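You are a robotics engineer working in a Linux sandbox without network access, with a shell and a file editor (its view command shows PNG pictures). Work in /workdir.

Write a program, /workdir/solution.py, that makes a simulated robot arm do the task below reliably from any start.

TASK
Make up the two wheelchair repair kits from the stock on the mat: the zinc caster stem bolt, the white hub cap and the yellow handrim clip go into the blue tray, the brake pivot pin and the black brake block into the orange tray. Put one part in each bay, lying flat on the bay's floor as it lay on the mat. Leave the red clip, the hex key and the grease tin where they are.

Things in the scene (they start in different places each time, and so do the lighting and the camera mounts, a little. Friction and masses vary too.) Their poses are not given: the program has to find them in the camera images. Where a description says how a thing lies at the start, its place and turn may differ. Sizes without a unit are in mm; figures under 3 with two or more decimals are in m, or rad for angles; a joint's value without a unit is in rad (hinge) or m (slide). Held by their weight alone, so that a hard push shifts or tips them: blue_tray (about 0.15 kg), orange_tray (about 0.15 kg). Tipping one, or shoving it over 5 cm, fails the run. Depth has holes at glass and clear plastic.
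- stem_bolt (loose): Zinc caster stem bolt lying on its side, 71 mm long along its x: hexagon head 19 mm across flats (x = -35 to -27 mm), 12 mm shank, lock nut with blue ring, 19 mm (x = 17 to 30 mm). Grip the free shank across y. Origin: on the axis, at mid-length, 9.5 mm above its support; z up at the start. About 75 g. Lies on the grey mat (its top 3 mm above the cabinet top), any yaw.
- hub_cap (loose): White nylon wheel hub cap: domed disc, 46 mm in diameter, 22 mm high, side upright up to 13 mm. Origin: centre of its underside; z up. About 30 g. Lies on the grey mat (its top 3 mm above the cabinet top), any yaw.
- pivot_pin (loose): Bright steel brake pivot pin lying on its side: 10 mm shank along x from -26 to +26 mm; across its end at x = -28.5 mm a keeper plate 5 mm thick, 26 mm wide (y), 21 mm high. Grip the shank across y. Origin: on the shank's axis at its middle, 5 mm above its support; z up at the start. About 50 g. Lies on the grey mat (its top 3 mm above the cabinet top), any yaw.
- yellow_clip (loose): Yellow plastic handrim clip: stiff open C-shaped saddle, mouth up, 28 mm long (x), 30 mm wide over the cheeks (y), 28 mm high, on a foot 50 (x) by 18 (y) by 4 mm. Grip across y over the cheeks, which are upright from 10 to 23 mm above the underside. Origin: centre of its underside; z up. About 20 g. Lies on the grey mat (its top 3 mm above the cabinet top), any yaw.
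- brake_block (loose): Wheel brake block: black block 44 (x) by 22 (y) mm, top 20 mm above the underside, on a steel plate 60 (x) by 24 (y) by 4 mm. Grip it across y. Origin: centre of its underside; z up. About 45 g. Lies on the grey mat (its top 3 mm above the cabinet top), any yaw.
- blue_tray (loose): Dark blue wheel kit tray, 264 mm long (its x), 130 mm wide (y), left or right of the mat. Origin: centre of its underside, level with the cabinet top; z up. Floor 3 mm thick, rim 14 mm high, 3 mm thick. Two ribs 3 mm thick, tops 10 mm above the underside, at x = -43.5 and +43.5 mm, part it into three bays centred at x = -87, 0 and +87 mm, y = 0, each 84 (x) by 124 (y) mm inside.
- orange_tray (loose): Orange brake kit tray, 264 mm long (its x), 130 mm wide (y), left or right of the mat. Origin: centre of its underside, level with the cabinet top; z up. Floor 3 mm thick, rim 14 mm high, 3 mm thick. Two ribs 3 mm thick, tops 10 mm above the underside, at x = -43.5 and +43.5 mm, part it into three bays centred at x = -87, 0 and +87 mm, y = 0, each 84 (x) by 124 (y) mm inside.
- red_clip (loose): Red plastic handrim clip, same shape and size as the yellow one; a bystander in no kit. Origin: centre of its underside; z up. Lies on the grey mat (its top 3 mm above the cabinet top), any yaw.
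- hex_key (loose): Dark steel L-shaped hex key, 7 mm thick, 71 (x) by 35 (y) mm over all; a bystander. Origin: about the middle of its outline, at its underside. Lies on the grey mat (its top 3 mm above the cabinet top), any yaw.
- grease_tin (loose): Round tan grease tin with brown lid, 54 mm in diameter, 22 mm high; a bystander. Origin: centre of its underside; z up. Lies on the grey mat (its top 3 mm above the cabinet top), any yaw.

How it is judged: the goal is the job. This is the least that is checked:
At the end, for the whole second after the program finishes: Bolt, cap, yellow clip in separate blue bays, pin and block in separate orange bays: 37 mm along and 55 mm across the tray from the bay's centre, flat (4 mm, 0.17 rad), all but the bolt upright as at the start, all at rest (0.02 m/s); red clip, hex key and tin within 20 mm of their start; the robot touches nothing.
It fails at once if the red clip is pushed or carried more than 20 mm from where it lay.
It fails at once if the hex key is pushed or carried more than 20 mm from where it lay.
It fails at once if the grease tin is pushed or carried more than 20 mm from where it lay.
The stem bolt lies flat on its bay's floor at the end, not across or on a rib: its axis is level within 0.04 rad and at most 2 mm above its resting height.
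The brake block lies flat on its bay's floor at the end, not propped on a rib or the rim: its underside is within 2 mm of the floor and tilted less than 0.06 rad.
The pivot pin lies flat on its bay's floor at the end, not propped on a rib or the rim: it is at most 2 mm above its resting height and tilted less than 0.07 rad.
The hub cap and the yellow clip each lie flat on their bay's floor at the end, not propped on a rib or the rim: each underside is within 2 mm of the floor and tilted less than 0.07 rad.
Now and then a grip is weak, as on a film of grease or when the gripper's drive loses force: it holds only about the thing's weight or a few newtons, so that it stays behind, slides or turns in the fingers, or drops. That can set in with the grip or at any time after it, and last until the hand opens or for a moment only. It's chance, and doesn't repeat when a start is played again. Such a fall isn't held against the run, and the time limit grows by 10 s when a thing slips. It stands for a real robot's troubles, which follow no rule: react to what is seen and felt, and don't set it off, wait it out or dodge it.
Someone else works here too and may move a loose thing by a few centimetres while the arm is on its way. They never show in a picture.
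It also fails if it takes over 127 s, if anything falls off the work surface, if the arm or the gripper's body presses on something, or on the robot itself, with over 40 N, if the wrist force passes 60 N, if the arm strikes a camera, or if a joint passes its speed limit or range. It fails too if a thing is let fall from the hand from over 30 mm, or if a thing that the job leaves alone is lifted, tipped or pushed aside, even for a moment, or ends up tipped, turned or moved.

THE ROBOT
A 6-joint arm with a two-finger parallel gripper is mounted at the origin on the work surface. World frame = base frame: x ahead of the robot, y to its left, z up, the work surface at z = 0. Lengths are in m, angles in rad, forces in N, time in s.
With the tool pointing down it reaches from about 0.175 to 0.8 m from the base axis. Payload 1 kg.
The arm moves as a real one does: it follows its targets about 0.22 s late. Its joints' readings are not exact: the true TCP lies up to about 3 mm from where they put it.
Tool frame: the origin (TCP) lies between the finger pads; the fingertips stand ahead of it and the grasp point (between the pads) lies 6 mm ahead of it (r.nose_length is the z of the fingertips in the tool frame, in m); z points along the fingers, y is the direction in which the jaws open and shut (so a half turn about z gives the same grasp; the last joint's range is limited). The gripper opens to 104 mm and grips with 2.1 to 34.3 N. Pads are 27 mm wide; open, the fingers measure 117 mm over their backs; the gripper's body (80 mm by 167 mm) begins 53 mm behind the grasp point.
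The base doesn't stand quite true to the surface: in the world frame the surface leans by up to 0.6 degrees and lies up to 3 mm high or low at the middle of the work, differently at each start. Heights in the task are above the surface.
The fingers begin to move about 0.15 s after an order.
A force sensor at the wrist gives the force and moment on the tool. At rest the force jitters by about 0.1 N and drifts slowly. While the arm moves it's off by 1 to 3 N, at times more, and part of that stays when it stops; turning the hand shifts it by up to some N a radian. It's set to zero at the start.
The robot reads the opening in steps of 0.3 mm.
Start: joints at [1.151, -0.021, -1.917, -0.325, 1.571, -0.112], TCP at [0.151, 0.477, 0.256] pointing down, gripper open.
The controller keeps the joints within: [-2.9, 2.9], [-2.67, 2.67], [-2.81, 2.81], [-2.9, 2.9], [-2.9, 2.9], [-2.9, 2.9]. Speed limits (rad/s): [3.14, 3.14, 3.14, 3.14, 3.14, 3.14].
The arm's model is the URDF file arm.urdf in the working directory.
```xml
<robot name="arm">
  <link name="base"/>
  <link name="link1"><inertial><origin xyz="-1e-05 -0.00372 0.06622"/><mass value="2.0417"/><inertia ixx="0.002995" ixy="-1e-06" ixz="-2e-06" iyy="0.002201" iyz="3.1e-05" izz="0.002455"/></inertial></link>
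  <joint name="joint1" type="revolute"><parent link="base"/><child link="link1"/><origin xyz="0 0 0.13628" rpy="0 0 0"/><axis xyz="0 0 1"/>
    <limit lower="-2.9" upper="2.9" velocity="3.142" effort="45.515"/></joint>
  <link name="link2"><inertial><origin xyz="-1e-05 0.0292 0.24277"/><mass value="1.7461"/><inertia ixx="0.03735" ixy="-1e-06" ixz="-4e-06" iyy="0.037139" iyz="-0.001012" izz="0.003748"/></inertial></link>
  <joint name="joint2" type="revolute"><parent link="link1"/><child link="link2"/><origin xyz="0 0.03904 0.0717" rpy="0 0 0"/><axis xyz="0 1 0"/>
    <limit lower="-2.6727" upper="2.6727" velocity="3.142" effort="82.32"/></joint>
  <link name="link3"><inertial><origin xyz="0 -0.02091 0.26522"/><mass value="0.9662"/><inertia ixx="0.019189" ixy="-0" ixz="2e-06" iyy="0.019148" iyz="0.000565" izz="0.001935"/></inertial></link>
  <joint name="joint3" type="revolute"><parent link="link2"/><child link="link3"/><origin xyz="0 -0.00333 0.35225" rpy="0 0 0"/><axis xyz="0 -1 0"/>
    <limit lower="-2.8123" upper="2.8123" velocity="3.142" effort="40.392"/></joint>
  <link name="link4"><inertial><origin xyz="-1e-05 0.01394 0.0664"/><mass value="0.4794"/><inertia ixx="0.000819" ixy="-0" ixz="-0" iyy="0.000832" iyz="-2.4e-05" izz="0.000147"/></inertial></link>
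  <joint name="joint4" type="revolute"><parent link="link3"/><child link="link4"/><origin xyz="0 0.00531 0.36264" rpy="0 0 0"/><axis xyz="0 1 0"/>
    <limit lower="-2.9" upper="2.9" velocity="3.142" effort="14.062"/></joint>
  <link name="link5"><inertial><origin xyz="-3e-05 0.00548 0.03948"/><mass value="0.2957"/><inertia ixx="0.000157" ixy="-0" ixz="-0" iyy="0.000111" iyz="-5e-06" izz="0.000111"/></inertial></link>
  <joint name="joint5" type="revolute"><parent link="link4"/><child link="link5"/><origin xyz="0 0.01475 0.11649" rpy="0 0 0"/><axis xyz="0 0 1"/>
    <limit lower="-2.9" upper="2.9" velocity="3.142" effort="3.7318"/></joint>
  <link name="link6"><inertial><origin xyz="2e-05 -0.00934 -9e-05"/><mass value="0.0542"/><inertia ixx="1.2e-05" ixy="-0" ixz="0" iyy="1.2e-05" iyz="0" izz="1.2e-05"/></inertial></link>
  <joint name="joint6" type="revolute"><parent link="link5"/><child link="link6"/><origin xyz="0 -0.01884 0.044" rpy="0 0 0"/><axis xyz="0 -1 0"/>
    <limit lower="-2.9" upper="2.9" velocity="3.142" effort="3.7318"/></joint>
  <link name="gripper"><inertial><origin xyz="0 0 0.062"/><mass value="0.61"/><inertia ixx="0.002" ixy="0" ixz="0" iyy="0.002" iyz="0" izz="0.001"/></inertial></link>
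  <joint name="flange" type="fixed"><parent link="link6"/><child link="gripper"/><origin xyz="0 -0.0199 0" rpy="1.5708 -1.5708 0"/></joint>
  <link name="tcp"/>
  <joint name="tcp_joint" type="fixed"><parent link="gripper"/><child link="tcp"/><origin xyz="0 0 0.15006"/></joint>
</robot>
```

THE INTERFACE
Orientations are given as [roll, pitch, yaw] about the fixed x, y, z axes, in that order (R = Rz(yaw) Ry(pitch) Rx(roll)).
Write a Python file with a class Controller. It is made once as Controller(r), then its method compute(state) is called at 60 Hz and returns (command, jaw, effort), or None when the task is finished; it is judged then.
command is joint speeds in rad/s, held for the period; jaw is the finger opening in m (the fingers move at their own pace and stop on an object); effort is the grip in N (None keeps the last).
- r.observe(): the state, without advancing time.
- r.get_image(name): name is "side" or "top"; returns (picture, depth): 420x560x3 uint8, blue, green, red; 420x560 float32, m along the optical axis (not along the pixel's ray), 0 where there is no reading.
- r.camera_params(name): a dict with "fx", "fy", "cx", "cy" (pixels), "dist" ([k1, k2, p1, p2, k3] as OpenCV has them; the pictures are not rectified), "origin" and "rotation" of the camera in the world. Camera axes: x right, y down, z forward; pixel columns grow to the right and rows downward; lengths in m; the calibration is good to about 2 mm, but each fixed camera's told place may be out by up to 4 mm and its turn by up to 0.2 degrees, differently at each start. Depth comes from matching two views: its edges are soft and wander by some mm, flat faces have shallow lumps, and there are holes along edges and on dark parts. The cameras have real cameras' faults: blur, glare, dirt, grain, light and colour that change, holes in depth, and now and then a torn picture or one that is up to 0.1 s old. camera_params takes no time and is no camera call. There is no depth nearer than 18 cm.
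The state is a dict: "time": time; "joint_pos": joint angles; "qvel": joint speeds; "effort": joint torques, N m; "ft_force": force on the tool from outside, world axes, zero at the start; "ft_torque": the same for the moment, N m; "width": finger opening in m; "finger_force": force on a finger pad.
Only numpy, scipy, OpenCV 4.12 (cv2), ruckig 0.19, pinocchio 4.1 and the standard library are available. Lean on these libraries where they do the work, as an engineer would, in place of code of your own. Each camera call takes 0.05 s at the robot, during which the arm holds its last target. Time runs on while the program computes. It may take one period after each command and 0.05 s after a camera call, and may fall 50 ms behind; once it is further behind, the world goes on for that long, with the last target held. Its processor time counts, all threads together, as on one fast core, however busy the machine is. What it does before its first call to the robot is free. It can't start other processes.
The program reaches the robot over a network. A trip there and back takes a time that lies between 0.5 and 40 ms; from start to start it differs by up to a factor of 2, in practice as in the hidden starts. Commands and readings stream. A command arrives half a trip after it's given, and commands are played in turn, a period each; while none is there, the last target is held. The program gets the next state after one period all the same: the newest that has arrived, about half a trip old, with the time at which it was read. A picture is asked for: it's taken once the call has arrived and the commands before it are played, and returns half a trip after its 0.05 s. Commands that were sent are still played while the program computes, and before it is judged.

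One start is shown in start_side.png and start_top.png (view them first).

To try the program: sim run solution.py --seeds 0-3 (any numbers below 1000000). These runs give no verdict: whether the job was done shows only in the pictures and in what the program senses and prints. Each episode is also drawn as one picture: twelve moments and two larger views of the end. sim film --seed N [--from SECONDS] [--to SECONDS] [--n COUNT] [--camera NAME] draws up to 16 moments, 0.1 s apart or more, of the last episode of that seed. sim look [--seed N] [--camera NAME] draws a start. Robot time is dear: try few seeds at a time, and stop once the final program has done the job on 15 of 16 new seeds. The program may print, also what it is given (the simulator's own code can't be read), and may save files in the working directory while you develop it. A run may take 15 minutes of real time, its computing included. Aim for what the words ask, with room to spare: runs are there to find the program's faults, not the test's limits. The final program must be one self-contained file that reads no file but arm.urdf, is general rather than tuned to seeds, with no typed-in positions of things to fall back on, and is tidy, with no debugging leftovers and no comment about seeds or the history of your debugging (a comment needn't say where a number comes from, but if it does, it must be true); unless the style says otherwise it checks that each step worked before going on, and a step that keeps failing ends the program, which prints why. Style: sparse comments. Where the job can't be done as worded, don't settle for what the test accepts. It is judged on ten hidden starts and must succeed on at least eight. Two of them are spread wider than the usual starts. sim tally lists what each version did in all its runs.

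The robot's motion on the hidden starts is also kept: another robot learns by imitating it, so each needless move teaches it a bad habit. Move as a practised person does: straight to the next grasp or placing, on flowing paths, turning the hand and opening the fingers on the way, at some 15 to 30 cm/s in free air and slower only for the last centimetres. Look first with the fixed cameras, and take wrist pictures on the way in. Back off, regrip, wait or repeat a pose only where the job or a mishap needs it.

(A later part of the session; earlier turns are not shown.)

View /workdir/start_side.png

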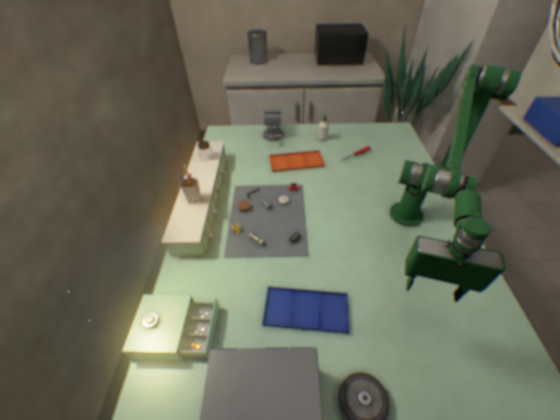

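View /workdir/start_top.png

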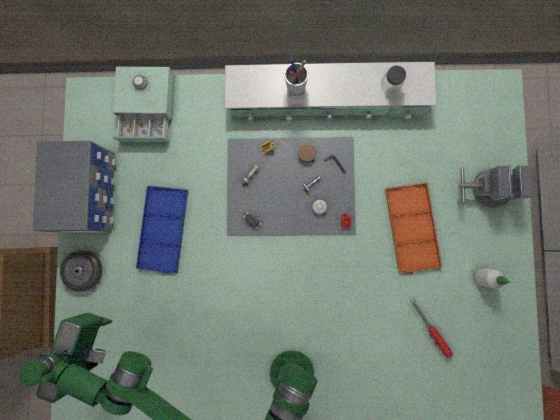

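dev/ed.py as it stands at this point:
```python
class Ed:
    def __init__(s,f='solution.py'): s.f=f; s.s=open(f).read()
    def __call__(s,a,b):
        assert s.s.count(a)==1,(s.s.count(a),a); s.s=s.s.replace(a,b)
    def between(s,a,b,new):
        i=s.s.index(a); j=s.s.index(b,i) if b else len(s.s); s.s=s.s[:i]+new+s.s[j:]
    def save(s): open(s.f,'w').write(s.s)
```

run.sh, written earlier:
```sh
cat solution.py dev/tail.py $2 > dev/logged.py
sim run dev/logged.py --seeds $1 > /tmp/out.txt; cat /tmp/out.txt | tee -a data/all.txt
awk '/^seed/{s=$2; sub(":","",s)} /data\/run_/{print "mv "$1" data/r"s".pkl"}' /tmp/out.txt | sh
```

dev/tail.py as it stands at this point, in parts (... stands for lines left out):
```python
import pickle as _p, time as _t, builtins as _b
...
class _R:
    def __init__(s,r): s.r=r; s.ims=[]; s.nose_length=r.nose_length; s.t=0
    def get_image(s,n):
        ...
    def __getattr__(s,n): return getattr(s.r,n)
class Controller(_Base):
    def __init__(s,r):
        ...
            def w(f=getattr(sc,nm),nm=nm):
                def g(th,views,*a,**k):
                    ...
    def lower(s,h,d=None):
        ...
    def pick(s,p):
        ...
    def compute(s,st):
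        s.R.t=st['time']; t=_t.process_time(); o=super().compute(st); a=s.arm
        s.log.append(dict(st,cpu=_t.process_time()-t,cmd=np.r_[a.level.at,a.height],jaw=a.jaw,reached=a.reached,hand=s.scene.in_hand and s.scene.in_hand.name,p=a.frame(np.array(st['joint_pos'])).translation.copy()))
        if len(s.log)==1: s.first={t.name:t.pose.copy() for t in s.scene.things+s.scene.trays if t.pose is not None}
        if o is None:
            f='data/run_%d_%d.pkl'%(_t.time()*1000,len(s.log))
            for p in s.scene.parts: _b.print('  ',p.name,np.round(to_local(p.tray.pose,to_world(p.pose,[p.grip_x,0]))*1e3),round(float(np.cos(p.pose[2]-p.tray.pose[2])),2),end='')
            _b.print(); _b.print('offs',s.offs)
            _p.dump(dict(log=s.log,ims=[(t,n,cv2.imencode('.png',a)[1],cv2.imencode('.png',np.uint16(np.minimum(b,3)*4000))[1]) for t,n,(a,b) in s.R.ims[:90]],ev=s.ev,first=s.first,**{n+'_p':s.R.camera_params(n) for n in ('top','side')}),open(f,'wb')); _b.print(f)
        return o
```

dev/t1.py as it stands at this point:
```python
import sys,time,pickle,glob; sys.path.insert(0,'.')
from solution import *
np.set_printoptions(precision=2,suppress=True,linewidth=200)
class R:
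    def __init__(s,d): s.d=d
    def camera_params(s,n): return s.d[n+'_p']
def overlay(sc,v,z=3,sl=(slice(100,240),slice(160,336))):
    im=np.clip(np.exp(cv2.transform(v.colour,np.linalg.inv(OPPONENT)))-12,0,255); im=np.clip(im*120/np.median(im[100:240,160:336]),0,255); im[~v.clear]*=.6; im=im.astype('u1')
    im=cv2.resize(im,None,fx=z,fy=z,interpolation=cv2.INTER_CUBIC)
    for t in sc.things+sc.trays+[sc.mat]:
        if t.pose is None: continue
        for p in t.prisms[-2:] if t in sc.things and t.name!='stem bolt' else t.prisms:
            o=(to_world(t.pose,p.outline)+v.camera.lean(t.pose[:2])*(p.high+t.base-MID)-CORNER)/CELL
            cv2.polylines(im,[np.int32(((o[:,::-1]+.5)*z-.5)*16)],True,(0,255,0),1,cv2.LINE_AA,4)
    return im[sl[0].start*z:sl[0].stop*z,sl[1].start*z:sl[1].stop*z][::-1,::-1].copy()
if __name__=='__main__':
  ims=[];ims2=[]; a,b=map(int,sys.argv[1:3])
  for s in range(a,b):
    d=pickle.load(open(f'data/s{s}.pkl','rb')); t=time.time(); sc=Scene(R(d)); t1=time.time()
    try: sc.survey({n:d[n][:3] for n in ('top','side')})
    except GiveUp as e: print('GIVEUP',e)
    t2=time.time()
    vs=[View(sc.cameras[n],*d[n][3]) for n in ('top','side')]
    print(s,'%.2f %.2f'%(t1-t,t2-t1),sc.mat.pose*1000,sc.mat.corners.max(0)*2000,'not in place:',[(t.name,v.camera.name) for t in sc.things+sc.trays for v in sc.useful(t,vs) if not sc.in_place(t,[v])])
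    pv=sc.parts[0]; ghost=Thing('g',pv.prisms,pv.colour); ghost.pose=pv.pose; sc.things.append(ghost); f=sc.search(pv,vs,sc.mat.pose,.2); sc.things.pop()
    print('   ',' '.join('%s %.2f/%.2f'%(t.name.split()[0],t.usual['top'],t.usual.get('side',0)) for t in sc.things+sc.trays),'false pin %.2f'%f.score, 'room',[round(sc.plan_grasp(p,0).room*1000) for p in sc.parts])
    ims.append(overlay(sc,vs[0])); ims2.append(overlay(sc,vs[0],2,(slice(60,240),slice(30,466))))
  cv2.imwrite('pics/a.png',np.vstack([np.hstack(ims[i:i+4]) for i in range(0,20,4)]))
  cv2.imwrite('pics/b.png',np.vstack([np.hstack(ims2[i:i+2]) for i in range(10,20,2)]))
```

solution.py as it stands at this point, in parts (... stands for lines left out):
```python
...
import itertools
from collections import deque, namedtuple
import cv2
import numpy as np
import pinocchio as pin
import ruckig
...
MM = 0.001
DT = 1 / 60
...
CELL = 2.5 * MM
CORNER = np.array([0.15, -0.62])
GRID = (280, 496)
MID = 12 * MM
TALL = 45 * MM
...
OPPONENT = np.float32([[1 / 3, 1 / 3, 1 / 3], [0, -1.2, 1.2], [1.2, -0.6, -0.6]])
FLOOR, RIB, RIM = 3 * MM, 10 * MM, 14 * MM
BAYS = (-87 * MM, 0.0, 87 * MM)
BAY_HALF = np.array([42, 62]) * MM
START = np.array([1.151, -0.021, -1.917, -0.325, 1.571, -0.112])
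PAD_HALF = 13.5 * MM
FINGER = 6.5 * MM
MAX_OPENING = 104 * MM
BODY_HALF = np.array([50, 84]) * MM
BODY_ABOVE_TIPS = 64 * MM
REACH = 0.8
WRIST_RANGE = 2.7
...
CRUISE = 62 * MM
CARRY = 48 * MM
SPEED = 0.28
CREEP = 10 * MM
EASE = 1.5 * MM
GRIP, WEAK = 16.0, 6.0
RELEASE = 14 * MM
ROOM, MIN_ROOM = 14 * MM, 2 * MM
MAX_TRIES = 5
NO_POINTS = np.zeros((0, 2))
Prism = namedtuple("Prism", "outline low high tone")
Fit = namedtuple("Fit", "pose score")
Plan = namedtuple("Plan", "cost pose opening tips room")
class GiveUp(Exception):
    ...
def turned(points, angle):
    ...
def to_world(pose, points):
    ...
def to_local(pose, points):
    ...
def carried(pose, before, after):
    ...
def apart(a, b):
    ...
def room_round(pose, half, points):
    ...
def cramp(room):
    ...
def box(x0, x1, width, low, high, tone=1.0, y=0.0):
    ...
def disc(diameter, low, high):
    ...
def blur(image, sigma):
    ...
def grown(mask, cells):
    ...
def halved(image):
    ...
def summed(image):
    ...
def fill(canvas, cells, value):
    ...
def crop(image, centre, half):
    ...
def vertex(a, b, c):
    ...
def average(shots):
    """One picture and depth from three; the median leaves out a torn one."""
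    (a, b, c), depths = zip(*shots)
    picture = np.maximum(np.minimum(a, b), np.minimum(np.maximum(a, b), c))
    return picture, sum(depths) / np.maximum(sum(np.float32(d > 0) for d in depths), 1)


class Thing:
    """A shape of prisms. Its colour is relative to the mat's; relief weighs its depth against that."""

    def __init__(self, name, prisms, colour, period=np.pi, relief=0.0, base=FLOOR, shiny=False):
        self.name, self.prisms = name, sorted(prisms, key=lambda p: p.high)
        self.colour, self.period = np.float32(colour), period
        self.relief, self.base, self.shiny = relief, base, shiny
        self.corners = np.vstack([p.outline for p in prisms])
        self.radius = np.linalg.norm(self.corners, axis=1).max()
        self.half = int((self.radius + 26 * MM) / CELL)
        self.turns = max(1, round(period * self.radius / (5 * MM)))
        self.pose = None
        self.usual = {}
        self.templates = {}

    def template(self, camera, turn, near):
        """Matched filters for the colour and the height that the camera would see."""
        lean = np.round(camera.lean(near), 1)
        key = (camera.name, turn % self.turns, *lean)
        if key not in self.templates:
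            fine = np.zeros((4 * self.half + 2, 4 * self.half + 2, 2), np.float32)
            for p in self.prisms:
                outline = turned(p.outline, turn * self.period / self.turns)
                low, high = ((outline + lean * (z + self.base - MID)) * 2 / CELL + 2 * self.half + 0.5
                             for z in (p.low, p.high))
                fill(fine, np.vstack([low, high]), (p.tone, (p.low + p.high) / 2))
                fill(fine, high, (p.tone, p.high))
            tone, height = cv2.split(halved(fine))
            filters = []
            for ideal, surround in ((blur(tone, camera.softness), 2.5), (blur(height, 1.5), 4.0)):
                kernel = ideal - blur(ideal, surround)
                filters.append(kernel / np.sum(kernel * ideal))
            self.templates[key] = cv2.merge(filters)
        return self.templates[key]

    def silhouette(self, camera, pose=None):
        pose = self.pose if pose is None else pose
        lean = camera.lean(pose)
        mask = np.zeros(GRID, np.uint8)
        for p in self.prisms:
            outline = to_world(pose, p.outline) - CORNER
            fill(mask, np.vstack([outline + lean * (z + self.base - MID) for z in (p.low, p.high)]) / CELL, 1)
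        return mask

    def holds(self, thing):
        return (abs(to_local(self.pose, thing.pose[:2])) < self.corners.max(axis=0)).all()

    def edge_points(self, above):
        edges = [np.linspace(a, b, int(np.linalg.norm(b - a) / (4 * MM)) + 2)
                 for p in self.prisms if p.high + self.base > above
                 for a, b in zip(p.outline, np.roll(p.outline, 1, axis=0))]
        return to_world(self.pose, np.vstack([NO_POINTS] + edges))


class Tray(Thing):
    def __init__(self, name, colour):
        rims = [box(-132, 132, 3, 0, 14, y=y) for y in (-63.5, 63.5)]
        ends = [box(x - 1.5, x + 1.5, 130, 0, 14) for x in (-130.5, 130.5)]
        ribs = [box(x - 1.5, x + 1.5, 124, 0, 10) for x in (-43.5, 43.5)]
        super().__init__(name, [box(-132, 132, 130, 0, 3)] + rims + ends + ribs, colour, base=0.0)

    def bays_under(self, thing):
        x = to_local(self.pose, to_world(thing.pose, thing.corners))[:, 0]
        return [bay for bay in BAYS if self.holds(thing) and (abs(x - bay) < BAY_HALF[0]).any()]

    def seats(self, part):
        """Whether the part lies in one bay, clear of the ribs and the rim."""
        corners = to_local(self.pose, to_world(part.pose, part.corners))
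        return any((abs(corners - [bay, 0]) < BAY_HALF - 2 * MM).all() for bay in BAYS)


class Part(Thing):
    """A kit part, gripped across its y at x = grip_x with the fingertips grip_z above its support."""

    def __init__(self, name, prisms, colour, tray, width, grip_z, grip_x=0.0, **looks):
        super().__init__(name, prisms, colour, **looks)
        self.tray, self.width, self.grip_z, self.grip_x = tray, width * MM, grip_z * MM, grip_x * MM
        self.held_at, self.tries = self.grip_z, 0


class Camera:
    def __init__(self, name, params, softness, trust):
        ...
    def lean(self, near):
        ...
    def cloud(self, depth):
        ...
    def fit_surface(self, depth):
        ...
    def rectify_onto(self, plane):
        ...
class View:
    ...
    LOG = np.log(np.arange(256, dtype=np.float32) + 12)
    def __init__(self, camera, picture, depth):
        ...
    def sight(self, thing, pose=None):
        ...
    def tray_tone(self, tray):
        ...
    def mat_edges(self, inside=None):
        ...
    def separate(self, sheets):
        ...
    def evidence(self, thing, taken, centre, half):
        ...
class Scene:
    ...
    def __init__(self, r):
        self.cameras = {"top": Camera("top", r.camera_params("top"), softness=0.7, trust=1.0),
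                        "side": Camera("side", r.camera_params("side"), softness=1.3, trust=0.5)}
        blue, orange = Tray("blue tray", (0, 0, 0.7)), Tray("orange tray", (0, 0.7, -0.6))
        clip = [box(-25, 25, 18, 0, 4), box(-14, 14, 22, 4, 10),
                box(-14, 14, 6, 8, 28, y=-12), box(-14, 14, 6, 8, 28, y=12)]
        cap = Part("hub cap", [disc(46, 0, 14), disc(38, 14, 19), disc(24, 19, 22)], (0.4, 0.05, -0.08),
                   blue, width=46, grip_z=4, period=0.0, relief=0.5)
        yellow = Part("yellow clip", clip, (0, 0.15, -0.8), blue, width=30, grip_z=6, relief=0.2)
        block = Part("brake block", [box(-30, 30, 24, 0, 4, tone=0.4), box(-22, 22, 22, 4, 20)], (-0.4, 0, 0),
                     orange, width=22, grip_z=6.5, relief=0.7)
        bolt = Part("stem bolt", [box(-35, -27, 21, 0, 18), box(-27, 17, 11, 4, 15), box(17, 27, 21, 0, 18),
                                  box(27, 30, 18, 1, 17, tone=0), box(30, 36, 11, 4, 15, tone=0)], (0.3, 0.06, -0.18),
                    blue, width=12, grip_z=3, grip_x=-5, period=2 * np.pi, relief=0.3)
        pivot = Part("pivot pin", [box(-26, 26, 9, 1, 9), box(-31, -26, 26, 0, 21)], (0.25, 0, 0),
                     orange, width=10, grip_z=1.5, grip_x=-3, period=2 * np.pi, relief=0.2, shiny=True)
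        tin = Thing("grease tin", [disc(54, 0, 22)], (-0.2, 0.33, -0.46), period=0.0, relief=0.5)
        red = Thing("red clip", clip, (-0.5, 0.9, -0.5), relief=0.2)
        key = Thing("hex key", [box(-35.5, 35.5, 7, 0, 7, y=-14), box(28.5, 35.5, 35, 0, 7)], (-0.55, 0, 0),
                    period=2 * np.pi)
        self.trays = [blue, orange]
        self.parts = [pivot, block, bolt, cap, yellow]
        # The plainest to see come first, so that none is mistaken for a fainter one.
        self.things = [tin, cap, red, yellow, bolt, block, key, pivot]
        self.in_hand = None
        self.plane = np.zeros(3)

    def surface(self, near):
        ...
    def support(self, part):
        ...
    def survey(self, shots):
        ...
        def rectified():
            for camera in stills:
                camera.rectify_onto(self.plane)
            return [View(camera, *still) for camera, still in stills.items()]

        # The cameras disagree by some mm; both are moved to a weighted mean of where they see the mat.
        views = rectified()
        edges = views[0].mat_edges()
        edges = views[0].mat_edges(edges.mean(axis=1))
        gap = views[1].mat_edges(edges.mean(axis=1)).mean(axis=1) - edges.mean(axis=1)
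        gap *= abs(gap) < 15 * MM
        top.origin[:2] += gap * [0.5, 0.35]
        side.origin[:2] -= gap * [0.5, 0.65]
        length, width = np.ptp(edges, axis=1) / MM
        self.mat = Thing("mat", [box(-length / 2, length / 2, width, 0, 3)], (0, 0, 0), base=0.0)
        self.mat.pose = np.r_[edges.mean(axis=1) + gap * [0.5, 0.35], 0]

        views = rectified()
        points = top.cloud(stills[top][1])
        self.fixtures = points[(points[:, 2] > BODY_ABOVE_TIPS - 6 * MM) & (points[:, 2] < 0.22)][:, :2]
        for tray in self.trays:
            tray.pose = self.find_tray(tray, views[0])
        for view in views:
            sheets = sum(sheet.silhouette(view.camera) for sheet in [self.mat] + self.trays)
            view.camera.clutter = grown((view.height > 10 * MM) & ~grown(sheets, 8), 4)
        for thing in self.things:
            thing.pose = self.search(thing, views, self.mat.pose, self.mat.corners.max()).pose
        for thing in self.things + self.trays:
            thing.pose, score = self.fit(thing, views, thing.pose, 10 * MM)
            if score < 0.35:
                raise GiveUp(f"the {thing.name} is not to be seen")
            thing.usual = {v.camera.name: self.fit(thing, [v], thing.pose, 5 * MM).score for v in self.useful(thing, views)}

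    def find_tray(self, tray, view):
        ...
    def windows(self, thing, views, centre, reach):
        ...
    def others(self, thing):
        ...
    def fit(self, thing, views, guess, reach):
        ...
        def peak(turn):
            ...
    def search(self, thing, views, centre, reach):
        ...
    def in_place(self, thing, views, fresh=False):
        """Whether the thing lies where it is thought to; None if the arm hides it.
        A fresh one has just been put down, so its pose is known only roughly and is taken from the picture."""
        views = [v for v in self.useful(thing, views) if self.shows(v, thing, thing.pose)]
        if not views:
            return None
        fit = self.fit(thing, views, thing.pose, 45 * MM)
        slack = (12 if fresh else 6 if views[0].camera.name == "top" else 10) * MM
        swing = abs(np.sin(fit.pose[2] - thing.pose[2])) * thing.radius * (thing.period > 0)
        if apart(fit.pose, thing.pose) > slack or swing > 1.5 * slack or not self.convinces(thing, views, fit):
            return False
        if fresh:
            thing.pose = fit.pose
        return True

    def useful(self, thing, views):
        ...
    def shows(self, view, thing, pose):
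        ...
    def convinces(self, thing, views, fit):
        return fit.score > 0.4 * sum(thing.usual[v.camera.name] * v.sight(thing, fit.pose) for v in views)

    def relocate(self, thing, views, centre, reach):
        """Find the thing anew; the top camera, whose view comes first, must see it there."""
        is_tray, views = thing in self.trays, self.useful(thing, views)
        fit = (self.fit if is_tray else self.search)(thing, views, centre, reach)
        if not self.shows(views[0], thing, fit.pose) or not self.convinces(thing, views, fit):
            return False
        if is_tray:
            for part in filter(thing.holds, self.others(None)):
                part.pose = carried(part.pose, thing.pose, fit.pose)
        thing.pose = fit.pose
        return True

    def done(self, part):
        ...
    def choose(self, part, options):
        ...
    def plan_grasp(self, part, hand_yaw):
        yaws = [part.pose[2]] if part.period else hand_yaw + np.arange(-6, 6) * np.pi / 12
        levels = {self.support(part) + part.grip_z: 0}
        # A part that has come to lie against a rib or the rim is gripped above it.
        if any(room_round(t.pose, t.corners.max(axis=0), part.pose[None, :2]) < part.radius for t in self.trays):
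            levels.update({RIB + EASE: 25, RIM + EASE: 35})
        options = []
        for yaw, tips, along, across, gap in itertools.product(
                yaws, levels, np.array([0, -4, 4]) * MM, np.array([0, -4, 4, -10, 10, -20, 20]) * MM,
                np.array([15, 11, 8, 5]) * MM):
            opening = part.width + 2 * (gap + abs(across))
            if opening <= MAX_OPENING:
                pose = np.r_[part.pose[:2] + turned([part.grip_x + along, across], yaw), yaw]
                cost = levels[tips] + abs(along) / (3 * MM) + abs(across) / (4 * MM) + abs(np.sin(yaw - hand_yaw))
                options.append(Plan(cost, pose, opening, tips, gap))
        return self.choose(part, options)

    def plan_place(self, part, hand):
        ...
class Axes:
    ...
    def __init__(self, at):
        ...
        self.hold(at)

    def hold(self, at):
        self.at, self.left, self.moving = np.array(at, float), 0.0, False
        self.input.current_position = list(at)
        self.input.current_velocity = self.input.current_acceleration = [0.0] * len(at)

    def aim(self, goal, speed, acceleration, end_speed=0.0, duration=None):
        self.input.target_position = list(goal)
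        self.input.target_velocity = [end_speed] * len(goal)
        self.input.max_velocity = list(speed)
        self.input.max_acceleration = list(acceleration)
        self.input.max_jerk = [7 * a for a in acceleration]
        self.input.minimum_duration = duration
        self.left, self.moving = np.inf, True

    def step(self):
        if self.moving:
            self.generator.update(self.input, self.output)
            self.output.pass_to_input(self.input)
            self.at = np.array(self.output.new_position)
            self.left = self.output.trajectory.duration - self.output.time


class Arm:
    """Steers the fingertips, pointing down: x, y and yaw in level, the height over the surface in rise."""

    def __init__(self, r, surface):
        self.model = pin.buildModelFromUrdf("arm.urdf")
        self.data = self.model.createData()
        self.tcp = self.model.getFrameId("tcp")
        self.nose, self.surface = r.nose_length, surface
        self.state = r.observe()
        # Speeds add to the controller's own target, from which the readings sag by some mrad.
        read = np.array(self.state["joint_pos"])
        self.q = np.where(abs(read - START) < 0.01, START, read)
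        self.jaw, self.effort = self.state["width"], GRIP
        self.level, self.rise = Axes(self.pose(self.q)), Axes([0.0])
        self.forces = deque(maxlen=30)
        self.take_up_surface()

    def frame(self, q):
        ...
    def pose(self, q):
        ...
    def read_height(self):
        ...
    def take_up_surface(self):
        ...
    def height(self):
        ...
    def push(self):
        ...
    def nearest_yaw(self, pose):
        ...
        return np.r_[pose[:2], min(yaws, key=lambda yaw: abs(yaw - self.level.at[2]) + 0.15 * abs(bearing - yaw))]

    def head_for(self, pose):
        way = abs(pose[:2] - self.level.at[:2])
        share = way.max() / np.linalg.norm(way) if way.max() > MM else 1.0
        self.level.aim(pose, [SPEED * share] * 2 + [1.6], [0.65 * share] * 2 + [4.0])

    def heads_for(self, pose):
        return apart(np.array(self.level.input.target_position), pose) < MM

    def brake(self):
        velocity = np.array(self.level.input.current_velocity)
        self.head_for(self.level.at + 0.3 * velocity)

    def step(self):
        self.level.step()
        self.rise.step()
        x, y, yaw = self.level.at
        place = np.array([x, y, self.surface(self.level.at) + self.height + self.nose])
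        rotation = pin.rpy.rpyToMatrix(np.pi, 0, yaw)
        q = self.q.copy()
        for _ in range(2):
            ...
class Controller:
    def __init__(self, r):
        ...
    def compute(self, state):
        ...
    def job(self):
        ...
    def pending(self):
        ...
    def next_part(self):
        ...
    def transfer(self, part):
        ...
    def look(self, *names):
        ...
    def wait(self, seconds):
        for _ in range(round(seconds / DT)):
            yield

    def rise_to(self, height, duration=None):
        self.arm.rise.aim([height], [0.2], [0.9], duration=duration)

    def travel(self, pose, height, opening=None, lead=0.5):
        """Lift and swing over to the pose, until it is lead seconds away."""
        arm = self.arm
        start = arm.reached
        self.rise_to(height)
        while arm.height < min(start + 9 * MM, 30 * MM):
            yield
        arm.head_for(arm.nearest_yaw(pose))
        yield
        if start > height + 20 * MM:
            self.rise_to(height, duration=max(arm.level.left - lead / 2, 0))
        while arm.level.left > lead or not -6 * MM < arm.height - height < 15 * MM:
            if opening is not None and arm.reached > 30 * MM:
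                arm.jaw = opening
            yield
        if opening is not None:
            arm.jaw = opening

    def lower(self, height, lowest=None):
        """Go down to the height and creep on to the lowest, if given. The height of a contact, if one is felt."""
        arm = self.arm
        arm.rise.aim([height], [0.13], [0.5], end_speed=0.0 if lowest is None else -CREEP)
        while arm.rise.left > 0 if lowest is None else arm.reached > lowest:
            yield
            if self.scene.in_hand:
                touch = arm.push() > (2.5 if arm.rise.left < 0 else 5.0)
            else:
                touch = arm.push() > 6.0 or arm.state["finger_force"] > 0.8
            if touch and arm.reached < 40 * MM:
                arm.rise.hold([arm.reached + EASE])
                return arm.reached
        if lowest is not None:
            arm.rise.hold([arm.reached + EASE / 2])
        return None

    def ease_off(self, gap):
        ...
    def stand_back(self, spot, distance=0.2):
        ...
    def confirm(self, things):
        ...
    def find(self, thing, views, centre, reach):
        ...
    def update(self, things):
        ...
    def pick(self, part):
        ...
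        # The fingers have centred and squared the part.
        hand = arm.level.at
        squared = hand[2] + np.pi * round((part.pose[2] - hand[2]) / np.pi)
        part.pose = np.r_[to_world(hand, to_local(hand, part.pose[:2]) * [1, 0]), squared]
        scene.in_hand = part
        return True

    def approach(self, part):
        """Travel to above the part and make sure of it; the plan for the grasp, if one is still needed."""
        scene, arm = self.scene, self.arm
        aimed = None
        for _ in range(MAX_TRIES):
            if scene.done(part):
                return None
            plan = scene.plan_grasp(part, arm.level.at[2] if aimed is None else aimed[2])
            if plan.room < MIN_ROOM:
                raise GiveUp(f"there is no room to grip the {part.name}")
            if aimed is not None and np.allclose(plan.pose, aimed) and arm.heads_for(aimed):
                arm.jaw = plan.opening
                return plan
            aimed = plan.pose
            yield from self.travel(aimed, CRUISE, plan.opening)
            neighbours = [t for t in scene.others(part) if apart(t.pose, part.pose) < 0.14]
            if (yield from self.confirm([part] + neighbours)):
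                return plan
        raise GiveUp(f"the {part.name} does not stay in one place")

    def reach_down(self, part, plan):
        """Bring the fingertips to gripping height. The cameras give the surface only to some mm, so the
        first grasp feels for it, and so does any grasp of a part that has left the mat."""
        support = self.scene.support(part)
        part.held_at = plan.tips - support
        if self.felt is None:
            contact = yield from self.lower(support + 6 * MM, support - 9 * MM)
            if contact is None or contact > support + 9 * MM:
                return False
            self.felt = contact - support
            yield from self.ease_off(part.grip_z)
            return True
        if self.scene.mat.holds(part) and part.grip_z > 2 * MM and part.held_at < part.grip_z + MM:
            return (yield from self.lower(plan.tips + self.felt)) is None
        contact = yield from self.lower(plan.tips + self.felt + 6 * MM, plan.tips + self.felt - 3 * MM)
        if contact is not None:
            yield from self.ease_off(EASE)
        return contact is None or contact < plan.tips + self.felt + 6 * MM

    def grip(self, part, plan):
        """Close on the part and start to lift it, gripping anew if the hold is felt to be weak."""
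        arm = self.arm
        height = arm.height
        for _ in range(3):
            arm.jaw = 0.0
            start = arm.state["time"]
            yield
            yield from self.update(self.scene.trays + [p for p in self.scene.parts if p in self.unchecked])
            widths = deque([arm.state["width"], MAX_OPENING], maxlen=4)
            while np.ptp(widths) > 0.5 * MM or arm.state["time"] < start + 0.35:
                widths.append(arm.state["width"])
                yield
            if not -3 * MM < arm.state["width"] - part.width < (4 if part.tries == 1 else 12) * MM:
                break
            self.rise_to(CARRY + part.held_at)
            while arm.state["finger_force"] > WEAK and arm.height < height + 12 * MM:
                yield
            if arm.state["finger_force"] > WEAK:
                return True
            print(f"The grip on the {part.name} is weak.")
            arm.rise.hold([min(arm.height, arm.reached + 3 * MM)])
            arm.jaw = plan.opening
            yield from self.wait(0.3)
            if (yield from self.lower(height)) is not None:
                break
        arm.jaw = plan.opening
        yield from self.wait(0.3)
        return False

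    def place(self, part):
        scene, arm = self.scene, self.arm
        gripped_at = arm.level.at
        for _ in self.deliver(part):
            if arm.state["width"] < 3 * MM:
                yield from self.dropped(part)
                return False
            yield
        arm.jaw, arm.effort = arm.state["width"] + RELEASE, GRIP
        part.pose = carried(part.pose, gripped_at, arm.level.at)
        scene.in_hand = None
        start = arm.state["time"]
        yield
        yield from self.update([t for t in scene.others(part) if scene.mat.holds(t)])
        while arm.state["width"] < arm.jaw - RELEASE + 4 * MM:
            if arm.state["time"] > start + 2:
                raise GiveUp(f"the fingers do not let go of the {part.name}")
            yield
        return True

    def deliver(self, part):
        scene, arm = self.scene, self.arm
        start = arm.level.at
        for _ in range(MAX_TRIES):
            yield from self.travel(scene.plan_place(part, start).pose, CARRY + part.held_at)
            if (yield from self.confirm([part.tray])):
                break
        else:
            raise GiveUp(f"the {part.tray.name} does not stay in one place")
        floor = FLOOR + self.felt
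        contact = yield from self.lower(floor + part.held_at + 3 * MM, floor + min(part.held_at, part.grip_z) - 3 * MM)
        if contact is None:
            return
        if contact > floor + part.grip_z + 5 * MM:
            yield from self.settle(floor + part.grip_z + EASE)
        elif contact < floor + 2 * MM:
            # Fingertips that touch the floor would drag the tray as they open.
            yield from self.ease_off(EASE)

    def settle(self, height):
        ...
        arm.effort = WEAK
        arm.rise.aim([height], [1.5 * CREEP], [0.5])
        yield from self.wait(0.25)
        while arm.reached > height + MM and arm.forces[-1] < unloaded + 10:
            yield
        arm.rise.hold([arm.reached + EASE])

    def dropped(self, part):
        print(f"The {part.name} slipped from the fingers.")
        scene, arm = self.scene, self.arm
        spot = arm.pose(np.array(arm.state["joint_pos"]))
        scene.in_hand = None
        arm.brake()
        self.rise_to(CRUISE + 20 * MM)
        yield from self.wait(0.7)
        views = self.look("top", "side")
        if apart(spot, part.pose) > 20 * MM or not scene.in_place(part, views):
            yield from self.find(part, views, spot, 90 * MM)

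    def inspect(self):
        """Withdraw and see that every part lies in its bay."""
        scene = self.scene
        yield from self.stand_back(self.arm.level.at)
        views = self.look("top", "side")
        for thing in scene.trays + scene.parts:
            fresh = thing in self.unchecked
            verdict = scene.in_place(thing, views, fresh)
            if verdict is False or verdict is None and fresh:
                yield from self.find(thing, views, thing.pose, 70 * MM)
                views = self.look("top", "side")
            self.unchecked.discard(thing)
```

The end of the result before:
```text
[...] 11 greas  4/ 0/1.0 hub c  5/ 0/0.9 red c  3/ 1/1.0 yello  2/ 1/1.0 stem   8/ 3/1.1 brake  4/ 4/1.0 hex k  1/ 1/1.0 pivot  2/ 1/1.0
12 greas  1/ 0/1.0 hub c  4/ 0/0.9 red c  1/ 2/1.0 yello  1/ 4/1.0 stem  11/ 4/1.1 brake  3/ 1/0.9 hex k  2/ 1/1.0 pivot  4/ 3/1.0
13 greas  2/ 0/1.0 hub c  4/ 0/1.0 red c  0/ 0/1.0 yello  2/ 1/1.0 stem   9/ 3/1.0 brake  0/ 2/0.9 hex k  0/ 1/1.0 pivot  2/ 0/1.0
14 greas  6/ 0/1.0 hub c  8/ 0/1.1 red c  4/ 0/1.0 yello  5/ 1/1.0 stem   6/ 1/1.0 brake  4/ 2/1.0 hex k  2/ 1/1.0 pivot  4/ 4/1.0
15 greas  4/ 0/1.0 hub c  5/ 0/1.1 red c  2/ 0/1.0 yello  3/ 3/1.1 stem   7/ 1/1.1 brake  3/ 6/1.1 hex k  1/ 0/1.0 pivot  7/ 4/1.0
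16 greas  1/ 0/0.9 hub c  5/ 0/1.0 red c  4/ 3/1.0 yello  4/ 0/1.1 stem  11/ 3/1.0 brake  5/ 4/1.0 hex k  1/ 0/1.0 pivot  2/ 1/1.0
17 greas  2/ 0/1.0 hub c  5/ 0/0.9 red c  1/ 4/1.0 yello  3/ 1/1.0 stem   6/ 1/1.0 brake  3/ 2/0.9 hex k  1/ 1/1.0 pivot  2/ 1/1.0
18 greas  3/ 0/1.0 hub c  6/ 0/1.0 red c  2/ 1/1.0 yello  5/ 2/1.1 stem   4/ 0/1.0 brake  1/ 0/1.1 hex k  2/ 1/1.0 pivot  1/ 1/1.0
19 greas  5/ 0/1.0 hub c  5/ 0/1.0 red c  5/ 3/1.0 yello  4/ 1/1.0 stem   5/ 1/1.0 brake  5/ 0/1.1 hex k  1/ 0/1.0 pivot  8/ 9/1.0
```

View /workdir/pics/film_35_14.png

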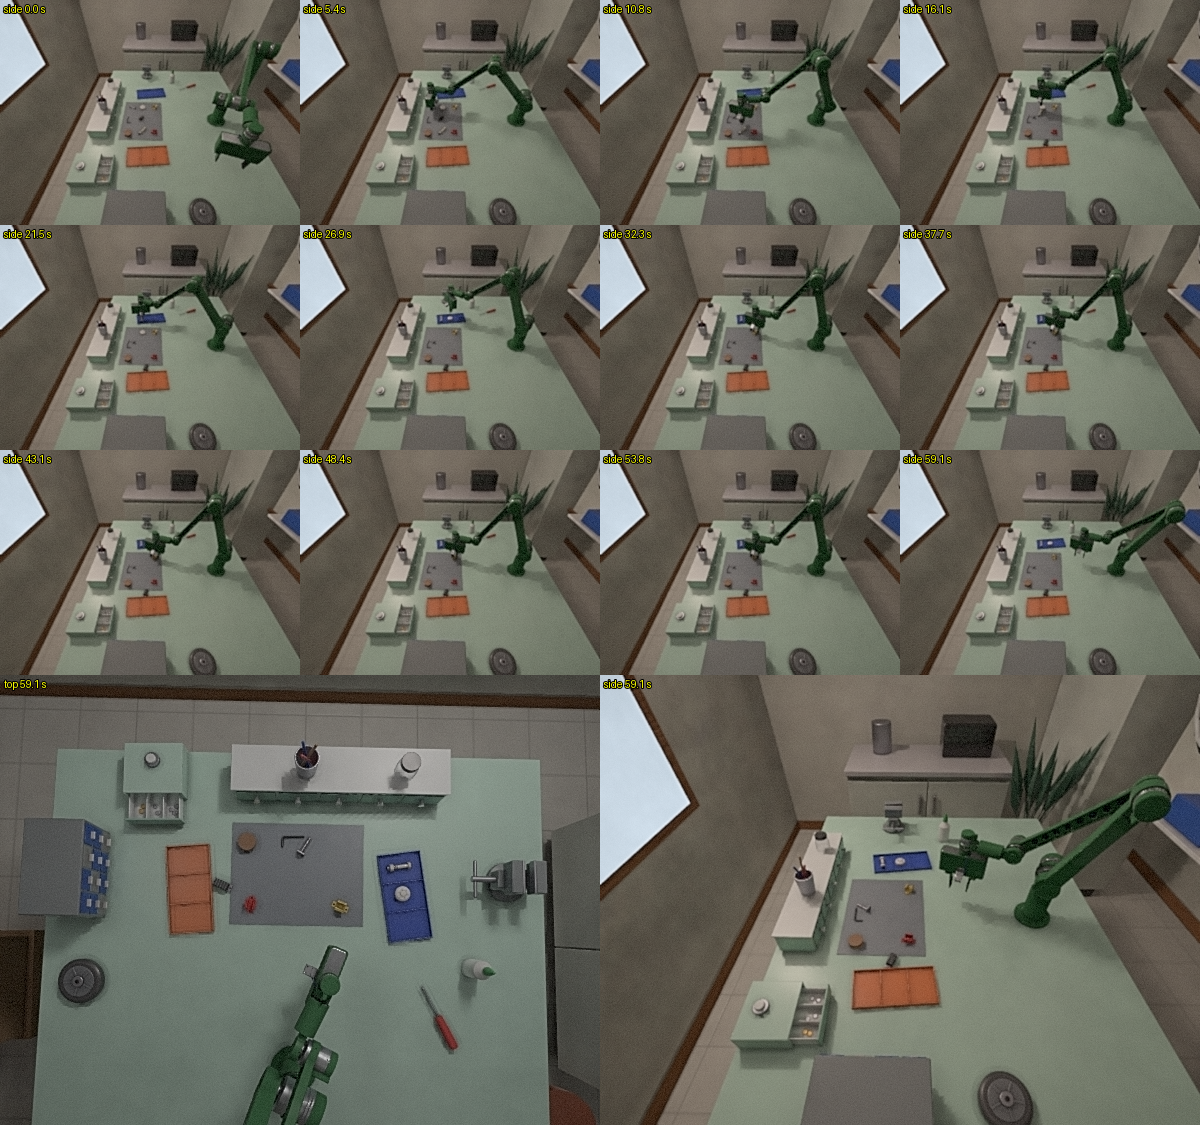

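```bash
cd /workdir; python3 - <<'E'
import sys; sys.path.insert(0,'dev')
from ed import Ed
rep=Ed()
# origins at the grip point
rep('''"""A kit part, gripped across its y at x = grip_x with the fingertips grip_z above its support."""''','''"""A kit part, gripped across its y at its origin with the fingertips grip_z above its support."""''')
rep("grip_z, grip_x=0.0, **looks","grip_z, **looks")
rep("self.tray, self.width, self.grip_z, self.grip_x = tray, width * MM, grip_z * MM, grip_x * MM","self.tray, self.width, self.grip_z = tray, width * MM, grip_z * MM")
rep.between('        bolt = Part(','        tin = Thing','''        # The bolt's ends look much alike, so its model has the dark tail at both.
        bolt = Part("stem bolt", [box(-41, 41, 11, 4, 14, tone=0), box(-22, 22, 11, 4, 15),
                                  box(-31, -22, 21, 0, 18), box(22, 31, 21, 0, 18)], (0.3, 0.06, -0.18),
                    blue, width=12, grip_z=3, relief=0.3)
        pivot = Part("pivot pin", [box(-23.5, 28.5, 9, 1, 9), box(-28.5, -23.5, 26, 0, 21)], (0.25, 0, 0),
                     orange, width=10, grip_z=1.5, period=2 * np.pi, relief=0.2, shiny=True)
''')
rep("[part.grip_x + along, across]","[along, across]")
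rep("np.array([0, -4, 4]) * MM, np.array([0, -4, 4, -10","np.array([0, -4, 4, -9, 9]) * MM, np.array([0, -4, 4, -10")
rep("cost = levels[tips] + abs(along) / (3 * MM) + abs(across) / (4 * MM) + abs(np.sin(yaw - hand_yaw))","cost = levels[tips] + (along / (3 * MM)) ** 2 + abs(across) / (4 * MM) + abs(np.sin(yaw - hand_yaw))")
rep('''            thing.usual = {v.camera.name: self.fit(thing, [v], thing.pose, 5 * MM).score for v in self.useful(thing, views)}
''','''            for view in self.useful(thing, views):
                pose, score = self.fit(thing, [view], thing.pose, 8 * MM)
                thing.usual[view.camera.name] = Fit(pose - thing.pose, score)
''')
rep("thing.usual[v.camera.name] * v.sight","thing.usual[v.camera.name].score * v.sight")
rep('''        slack = (12 if fresh else 6 if views[0].camera.name == "top" else 10) * MM
''','''        slack = (12 if fresh else 6) * MM
        if views[0].camera.name == "side":
            fit, slack = fit._replace(pose=fit.pose - thing.usual["side"].pose), 12 * MM
''')
rep('''        if fresh:
            thing.pose = fit.pose
''','''        if fresh and views[0].camera.name == "top":
            thing.pose = fit.pose
''')
# Ruckig
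rep.between("    def aim(self","class Arm",'''    def aim(self, goal, speed, acceleration, end_speed=0.0, duration=None):
        self.goal = np.array(goal, float)
        self.input.target_position = list(goal)
        self.input.target_velocity = [end_speed] * len(goal)
        self.input.max_velocity = list(speed)
        self.input.max_acceleration = list(acceleration)
        self.input.max_jerk = [7 * a for a in acceleration]
        self.input.minimum_duration = duration
        self.left, self.moving = np.inf, True

    def step(self):
        if not self.moving:
            return
        try:
            result = self.generator.update(self.input, self.output)
        except ruckig.RuckigError:
            # Ruckig can fail numerically on a move of next to no length; it then starts again from rest.
            left = self.left
            self.hold(self.at, self.goal)
            if not np.allclose(self.at, self.goal, atol=1e-4):
                self.left, self.moving = left, True
            return
        self.output.pass_to_input(self.input)
        self.at = np.array(self.output.new_position)
        self.left = self.output.trajectory.duration - self.output.time
        if result == ruckig.Result.Finished and not any(self.input.target_velocity):
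            self.hold(self.goal)


''')
rep('''        except ruckig.RuckigError:
            # Ruckig can fail numerically on a move of next to no length; it then starts again from rest.
            left = self.left
            self.hold(self.at, self.goal)
            if not np.allclose(self.at, self.goal, atol=1e-4):
                self.left, self.moving = left, True
            return
''','''        except ruckig.RuckigError:
            # Ruckig can fail numerically on a state very near to rest; the move then starts from rest.
            self.input.current_velocity = self.input.current_acceleration = [0.0] * len(self.at)
            result = self.generator.update(self.input, self.output)
''')
rep("self.at, self.left, self.moving = np.array(at, float), 0.0, False","self.at = self.goal = np.array(at, float)\n        self.left, self.moving = 0.0, False")
rep.between("    def heads_for","    def brake","")
rep("arm.heads_for(aimed)","apart(arm.level.goal, aimed) < MM")
rep('''    def step(self):
        self.level.step()
''','''    def about_to_hide(self, thing, camera):
        """Whether the gripper's body or the wrist is nearly in the camera's line of sight to the thing."""
        hand = self.pose(np.array(self.state["joint_pos"]))
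        wrist = np.r_[hand[:2] * (1 - 0.08 / np.linalg.norm(hand[:2])), np.arctan2(hand[1], hand[0])]
        sight = thing.pose[:2] - np.outer(self.reached + np.array([0.07, 0.16, 0.25]), camera.lean(thing.pose))
        room = min(room_round(hand, [30 * MM, BODY_HALF[1]], sight[:2]), room_round(wrist, [0.11, 0.04], sight[2:]))
        return room < 45 * MM

    def step(self):
        self.level.step()
''')
rep.between("    def travel(self","    def lower(self",'''    def travel(self, pose, height, opening=None, watch=(), lead=0.5):
        """Lift and swing over to the pose until it is lead seconds away, looking at the watched things
        as late as the first of them is in sight. False if one of them had been moved."""
        arm = self.arm
        start = arm.reached
        self.rise_to(height)
        while arm.height < min(start + 9 * MM, 30 * MM):
            yield
        arm.head_for(arm.nearest_yaw(pose))
        yield
        if start > height + 20 * MM:
            self.rise_to(height, duration=max(arm.level.left - lead / 2, 0))
        while True:
            there = arm.level.left <= lead and -6 * MM < arm.height - height < 15 * MM
            if opening is not None and (there or arm.reached > 30 * MM):
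                arm.jaw = opening
            if watch and (there or opening is not None and arm.level.left < lead + 0.3
                          and arm.about_to_hide(watch[0], self.scene.cameras["top"])):
                if not (yield from self.confirm(watch)):
                    return False
                watch = ()
            if there:
                return True
            yield

''')
rep.between("    def approach(self","    def reach_down",'''    def approach(self, part):
        """Travel to above the part and make sure of it; the plan for the grasp, if one is still needed."""
        scene, arm = self.scene, self.arm
        hand_yaw, plan = arm.level.at[2], None
        for _ in range(MAX_TRIES):
            if scene.done(part):
                return None
            plan, before = scene.plan_grasp(part, hand_yaw), plan
            if plan.room < MIN_ROOM:
                raise GiveUp(f"there is no room to grip the {part.name}")
            watch = [part] + [t for t in scene.others(part) if apart(t.pose, part.pose) < 0.14]
            if before is not None and np.allclose(plan.pose, before.pose):
                watch = ()
            if (yield from self.travel(plan.pose, CRUISE, plan.opening, watch)):
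                return plan
        raise GiveUp(f"the {part.name} does not stay in one place")

''')
rep('''            yield from self.travel(scene.plan_place(part, start).pose, CARRY + part.held_at)
            if (yield from self.confirm([part.tray])):
                break
''','''            pose = scene.plan_place(part, gripped_at).pose
            if (yield from self.travel(pose, CARRY + part.held_at, watch=[part.tray])):
                break
''')
rep('''    def deliver(self, part):
        scene, arm = self.scene, self.arm
        start = arm.level.at
''','''    def deliver(self, part, gripped_at):
        scene, arm = self.scene, self.arm
''')
rep('''        for _ in self.deliver(part):
            if arm.state["width"] < 3 * MM:
                yield from self.dropped(part)
                return False
            yield
        arm.jaw, arm.effort = arm.state["width"] + RELEASE, GRIP
''','''        while not (yield from self.while_held(self.deliver(part, gripped_at))):
            spot = arm.pose(np.array(arm.state["joint_pos"]))
            arm.brake()
            if arm.height < arm.reached:
                arm.rise.hold([arm.reached])
            self.rise_to(CRUISE + 10 * MM)
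            yield from self.wait(0.6)
            if arm.state["width"] < 3 * MM:
                yield from self.dropped(part, spot)
                return False
        arm.jaw = arm.state["width"] + RELEASE
''')
rep('''    def deliver(self''','''    def while_held(self, steps):
        """Run the steps; False as soon as the fingers close further, for the part is then slipping out."""
        held = self.arm.state["width"]
        for _ in steps:
            if self.arm.state["width"] < held - 3 * MM:
                return False
            yield
        return True

    def deliver(self''')
rep("            arm.jaw = 0.0\n","            arm.jaw, arm.effort = 0.0, GRIP\n")
rep.between("    def dropped(self","    def inspect",'''    def dropped(self, part, spot):
        print(f"The {part.name} slipped from the fingers.")
        self.scene.in_hand = None
        views = self.look("top", "side")
        if apart(spot, part.pose) > 15 * MM or not self.scene.in_place(part, views):
            yield from self.find(part, views, spot, 90 * MM)

''')
rep.save()
t=Ed('dev/tail.py')
t("to_world(p.pose,[p.grip_x,0])","p.pose[:2]")
t.save()
E
sed -i "s/t.usual\['top'\],t.usual.get('side',0)/t.usual['top'].score,t.usual.get('side',Fit(0,0)).score/" dev/t1.py
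OPENBLAS_NUM_THREADS=1 python3 dev/t1.py 0 20 | sed 's/grease.*stem/stem/' | grep -v "place: \[\]"; sh dev/run.sh 16-17 dev/drop.py | grep -v "lower"
```

```text
    stem 0.93/0.60 brake 0.78/0.88 hex 0.86/0.26 pivot 0.86/0.29 blue 0.71/0.00 orange 0.95/0.00 false pin 0.22 room [15, 15, 15, 15, 15]
    stem 1.04/0.45 brake 1.18/0.93 hex 0.78/0.25 pivot 0.41/0.36 blue 0.94/0.00 orange 0.86/0.00 false pin 0.21 room [15, 15, 15, 15, 15]
    stem 0.82/0.48 brake 1.32/0.81 hex 0.85/0.21 pivot 0.80/0.31 blue 0.88/0.00 orange 0.95/0.00 false pin 0.20 room [15, 15, 15, 15, 15]
    stem 0.86/0.46 brake 1.27/0.85 hex 0.88/0.34 pivot 0.77/0.38 blue 0.91/0.00 orange 0.95/0.00 false pin 0.34 room [15, 11, 15, 15, 15]
    stem 0.78/0.40 brake 1.22/1.01 hex 0.84/0.29 pivot 0.42/0.41 blue 0.90/0.00 orange 0.95/0.00 false pin 0.24 room [15, 15, 15, 15, 13]
    stem 1.05/0.48 brake 1.40/1.02 hex 0.90/0.31 pivot 0.30/0.51 blue 0.84/0.00 orange 0.84/0.00 false pin 0.27 room [15, 15, 15, 15, 15]
    stem 0.93/0.39 brake 1.28/0.93 hex 0.92/0.33 pivot 0.57/0.50 blue 0.94/0.00 orange 0.92/0.00 false pin 0.27 room [11, 15, 15, 13, 14]
    stem 0.91/0.51 brake 1.33/0.93 hex 0.80/0.25 pivot 0.52/0.33 blue 0.90/0.00 orange 0.88/0.00 false pin 0.31 room [15, 15, 15, 15, 15]
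    stem 0.94/0.28 brake 1.09/0.90 hex 0.98/0.20 pivot 0.84/0.35 blue 0.95/0.00 orange 0.93/0.00 false pin 0.25 room [15, 15, 15, 15, 15]
    stem 0.82/0.43 brake 1.18/0.97 hex 0.69/0.31 pivot 0.67/0.32 blue 0.89/0.00 orange 0.73/0.00 false pin 0.23 room [15, 15, 15, 15, 15]
    stem 0.96/0.44 brake 1.15/1.00 hex 0.66/0.26 pivot 0.84/0.49 blue 0.89/0.00 orange 0.95/0.00 false pin 0.24 room [15, 11, 15, 15, 15]
    stem 0.70/0.47 brake 1.03/0.99 hex 0.65/0.17 pivot 0.53/0.36 blue 0.68/0.00 orange 0.65/0.00 false pin 0.28 room [15, 15, 15, 15, 15]
    stem 0.83/0.25 brake 1.39/0.80 hex 0.82/0.22 pivot 0.90/0.40 blue 0.80/0.00 orange 0.91/0.00 false pin 0.33 room [15, 15, 15, 15, 15]
    stem 0.77/0.44 brake 1.34/1.11 hex 0.82/0.27 pivot 0.61/0.47 blue 0.88/0.00 orange 0.53/0.00 false pin 0.22 room [12, 15, 15, 15, 15]
    stem 0.87/0.37 brake 1.10/0.99 hex 0.86/0.27 pivot 0.70/0.32 blue 0.81/0.00 orange 0.88/0.00 false pin 0.32 room [15, 15, 15, 15, 15]
    stem 0.73/0.24 brake 1.39/0.87 hex 0.85/0.26 pivot 0.81/0.28 blue 0.90/0.00 orange 0.84/0.00 false pin 0.28 room [15, 15, 15, 15, 15]
    stem 0.75/0.25 brake 1.23/0.90 hex 0.73/0.28 pivot 0.84/0.47 blue 0.74/0.00 orange 0.95/0.00 false pin 0.31 room [15, 15, 15, 15, 15]
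    stem 0.87/0.49 brake 1.36/1.04 hex 0.90/0.26 pivot 0.75/0.38 blue 0.86/0.00 orange 0.81/0.00 false pin 0.20 room [15, 15, 11, 15, 15]
    stem 0.87/0.43 brake 1.05/0.97 hex 0.95/0.22 pivot 0.47/0.33 blue 0.89/0.00 orange 0.86/0.00 false pin 0.31 room [15, 15, 15, 15, 15]
    stem 0.88/0.32 brake 1.21/0.80 hex 0.74/0.30 pivot 0.51/0.35 blue 0.59/0.00 orange 0.93/0.00 false pin 0.29 room [15, 15, 15, 15, 15]
seed 16: ran (61.31 s, 1.23 s of it while the program computed)
  peaks (forces smoothed over 0.04 s; joint_speed as a share of its limit): {'wrist_N': 9.13, 'joint_speed': 0.62}; upsets: ['stem_bolt was moved 20 mm at 15.4 s']
  printed:
    4.47 The grip on the pivot pin is weak.
    5.62 The grip on the pivot pin is weak.
    6.83 pick pivot pin True w 9.6 f 16.0 [ 0.482  0.151 -0.315]
    7.65 INJECT pivot pin [ 0.44   0.266 -1.131]
    8.65 The pivot pin slipped from the fingers.
    8.65 relocate pivot pin [('top', 1.0), ('side', 0.61)] True [0.434 0.278 2.034]
    11.65 pick pivot pin True w 9.6 f 11.5 [ 0.434  0.278 -1.108]
    16.84 pick brake block True w 21.9 f 15.9 [ 5.710e-01  1.000e-03 -1.923e+00]
    17.79 INJECT brake block [ 0.535  0.188 -1.635]
    18.77 The brake block slipped from the fingers.
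    18.77 relocate brake block [('top', 1.0), ('side', 0.0)] True [0.535 0.227 1.116]
    20.73 in_place stem bolt [('top', 1.0)] False [ 0.483 -0.153  0.991]
    20.73 in_place stem bolt [('top', 1.0), ('side', 0.02)] False [ 0.483 -0.153  0.991]
    20.73 The stem bolt has been moved.
    20.73 relocate stem bolt [('top', 1.0), ('side', 0.0)] True [ 0.503 -0.157  0.976]
    22.34 pick stem bolt True w 11.5 f 16.0 [ 0.503 -0.157 -2.165]
    22.98 INJECT stem bolt [ 0.508 -0.258 -1.882]
    24.01 The stem bolt slipped from the fingers.
    24.01 relocate stem bolt [('top', 1.0), ('side', 1.0)] True [ 0.515 -0.268  1.431]
    27.68 pick hub cap True w 44.9 f 16.0 [ 0.679  0.152 -1.568]
    28.56 INJECT hub cap [ 0.652 -0.018 -1.15 ]
    29.54 The hub cap slipped from the fingers.
    29.54 relocate hub cap [('top', 1.0), ('side', 1.0)] True [ 0.655 -0.04   0.   ]
    32.03 pick hub cap True w 44.9 f 16.0 [ 0.653 -0.044 -2.005]
    38.18 pick yellow clip True w 30.1 f 15.9 [ 0.572  0.145 -2.249]
    39.12 INJECT yellow clip [ 0.55  -0.039 -2.018]
    40.10 The yellow clip slipped from the fingers.
    40.10 relocate yellow clip [('top', 1.0), ('side', 1.0)] True [ 0.549 -0.048  1.129]
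    42.38 pick yellow clip True w 30.1 f 15.9 [ 0.549 -0.048 -2.012]
    48.19 pick stem bolt True w 11.5 f 16.0 [ 0.516 -0.259 -1.711]
    55.37 pick brake block True w 23.6 f 16.0 [ 0.533  0.223 -2.025]
    59.10 Both kits are made up.
       pivot pin [-87.   1.] -0.06   brake block [0. 3.] 0.0   stem bolt [85. 11.] -0.01   hub cap [-97.   2.] -1.0   yellow clip [-3. -1.] 0.03
    offs [('pivot pin', [-0.0, 1.0]), ('hub cap', [6.0, -3.0]), ('stem bolt', [2.0, -3.0]), ('yellow clip', [3.0, 1.0]), ('brake block', [0.0, -1.0])]
    data/run_1799223577826_3360.pkl
seed 17: ran (31.38 s, 0.87 s of it while the program computed)
  peaks (forces smoothed over 0.04 s; joint_speed as a share of its limit): {'wrist_N': 5.08, 'joint_speed': 0.46}
  printed:
    6.14 pick pivot pin True w 9.6 f 16.0 [ 0.679 -0.15   0.614]
    7.06 INJECT pivot pin [ 0.532 -0.256  1.281]
    8.09 The pivot pin slipped from the fingers.
    8.09 relocate pivot pin [('top', 1.0), ('side', 1.0)] True [ 0.518 -0.261  4.661]
    11.60 The pivot pin was not where the fingers met it.
    13.12 relocate pivot pin [('top', 1.0), ('side', 0.0)] True [ 0.516 -0.26   4.688]
    13.12 pick pivot pin False w 40.0 f 0.0 [ 0.518 -0.061  1.519]
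    16.94 The pivot pin was not where the fingers met it.
    18.46 relocate pivot pin [('top', 1.0), ('side', 0.0)] True [ 0.517 -0.26   4.67 ]
    18.46 pick pivot pin False w 40.0 f 0.0 [ 0.516 -0.06   1.546]
    22.23 The pivot pin was not where the fingers met it.
    23.74 relocate pivot pin [('top', 1.0), ('side', 0.0)] True [ 0.516 -0.26   4.681]
    23.74 pick pivot pin False w 40.0 f 0.0 [ 0.517 -0.06   1.529]
    27.54 The pivot pin was not where the fingers met it.
    29.06 relocate pivot pin [('top', 1.0), ('side', 0.0)] True [ 0.517 -0.259  4.681]
    29.06 pick pivot pin False w 40.0 f 0.0 [ 0.516 -0.06   1.54 ]
    29.06 Stopped: the pivot pin is not in its bay after 5 tries.
       pivot pin [146.  47.] -0.07   brake block [106. 396.] 0.2   stem bolt [-173.  227.] -0.13   hub cap [-125.  345.] -1.0   yellow clip [-131.  436.] 0.61
    offs []
    data/run_1799223479764_1672.pkl
seed 16 drawn, picture: /workdir/pics/film_37_16.png
seed 17 drawn, picture: /workdir/pics/film_37_17.png
2 run
UPSET 16 stem_bolt 20 15.4 xy dist 0.263 z 0.081 3d 0.273 target ['brake block']
```

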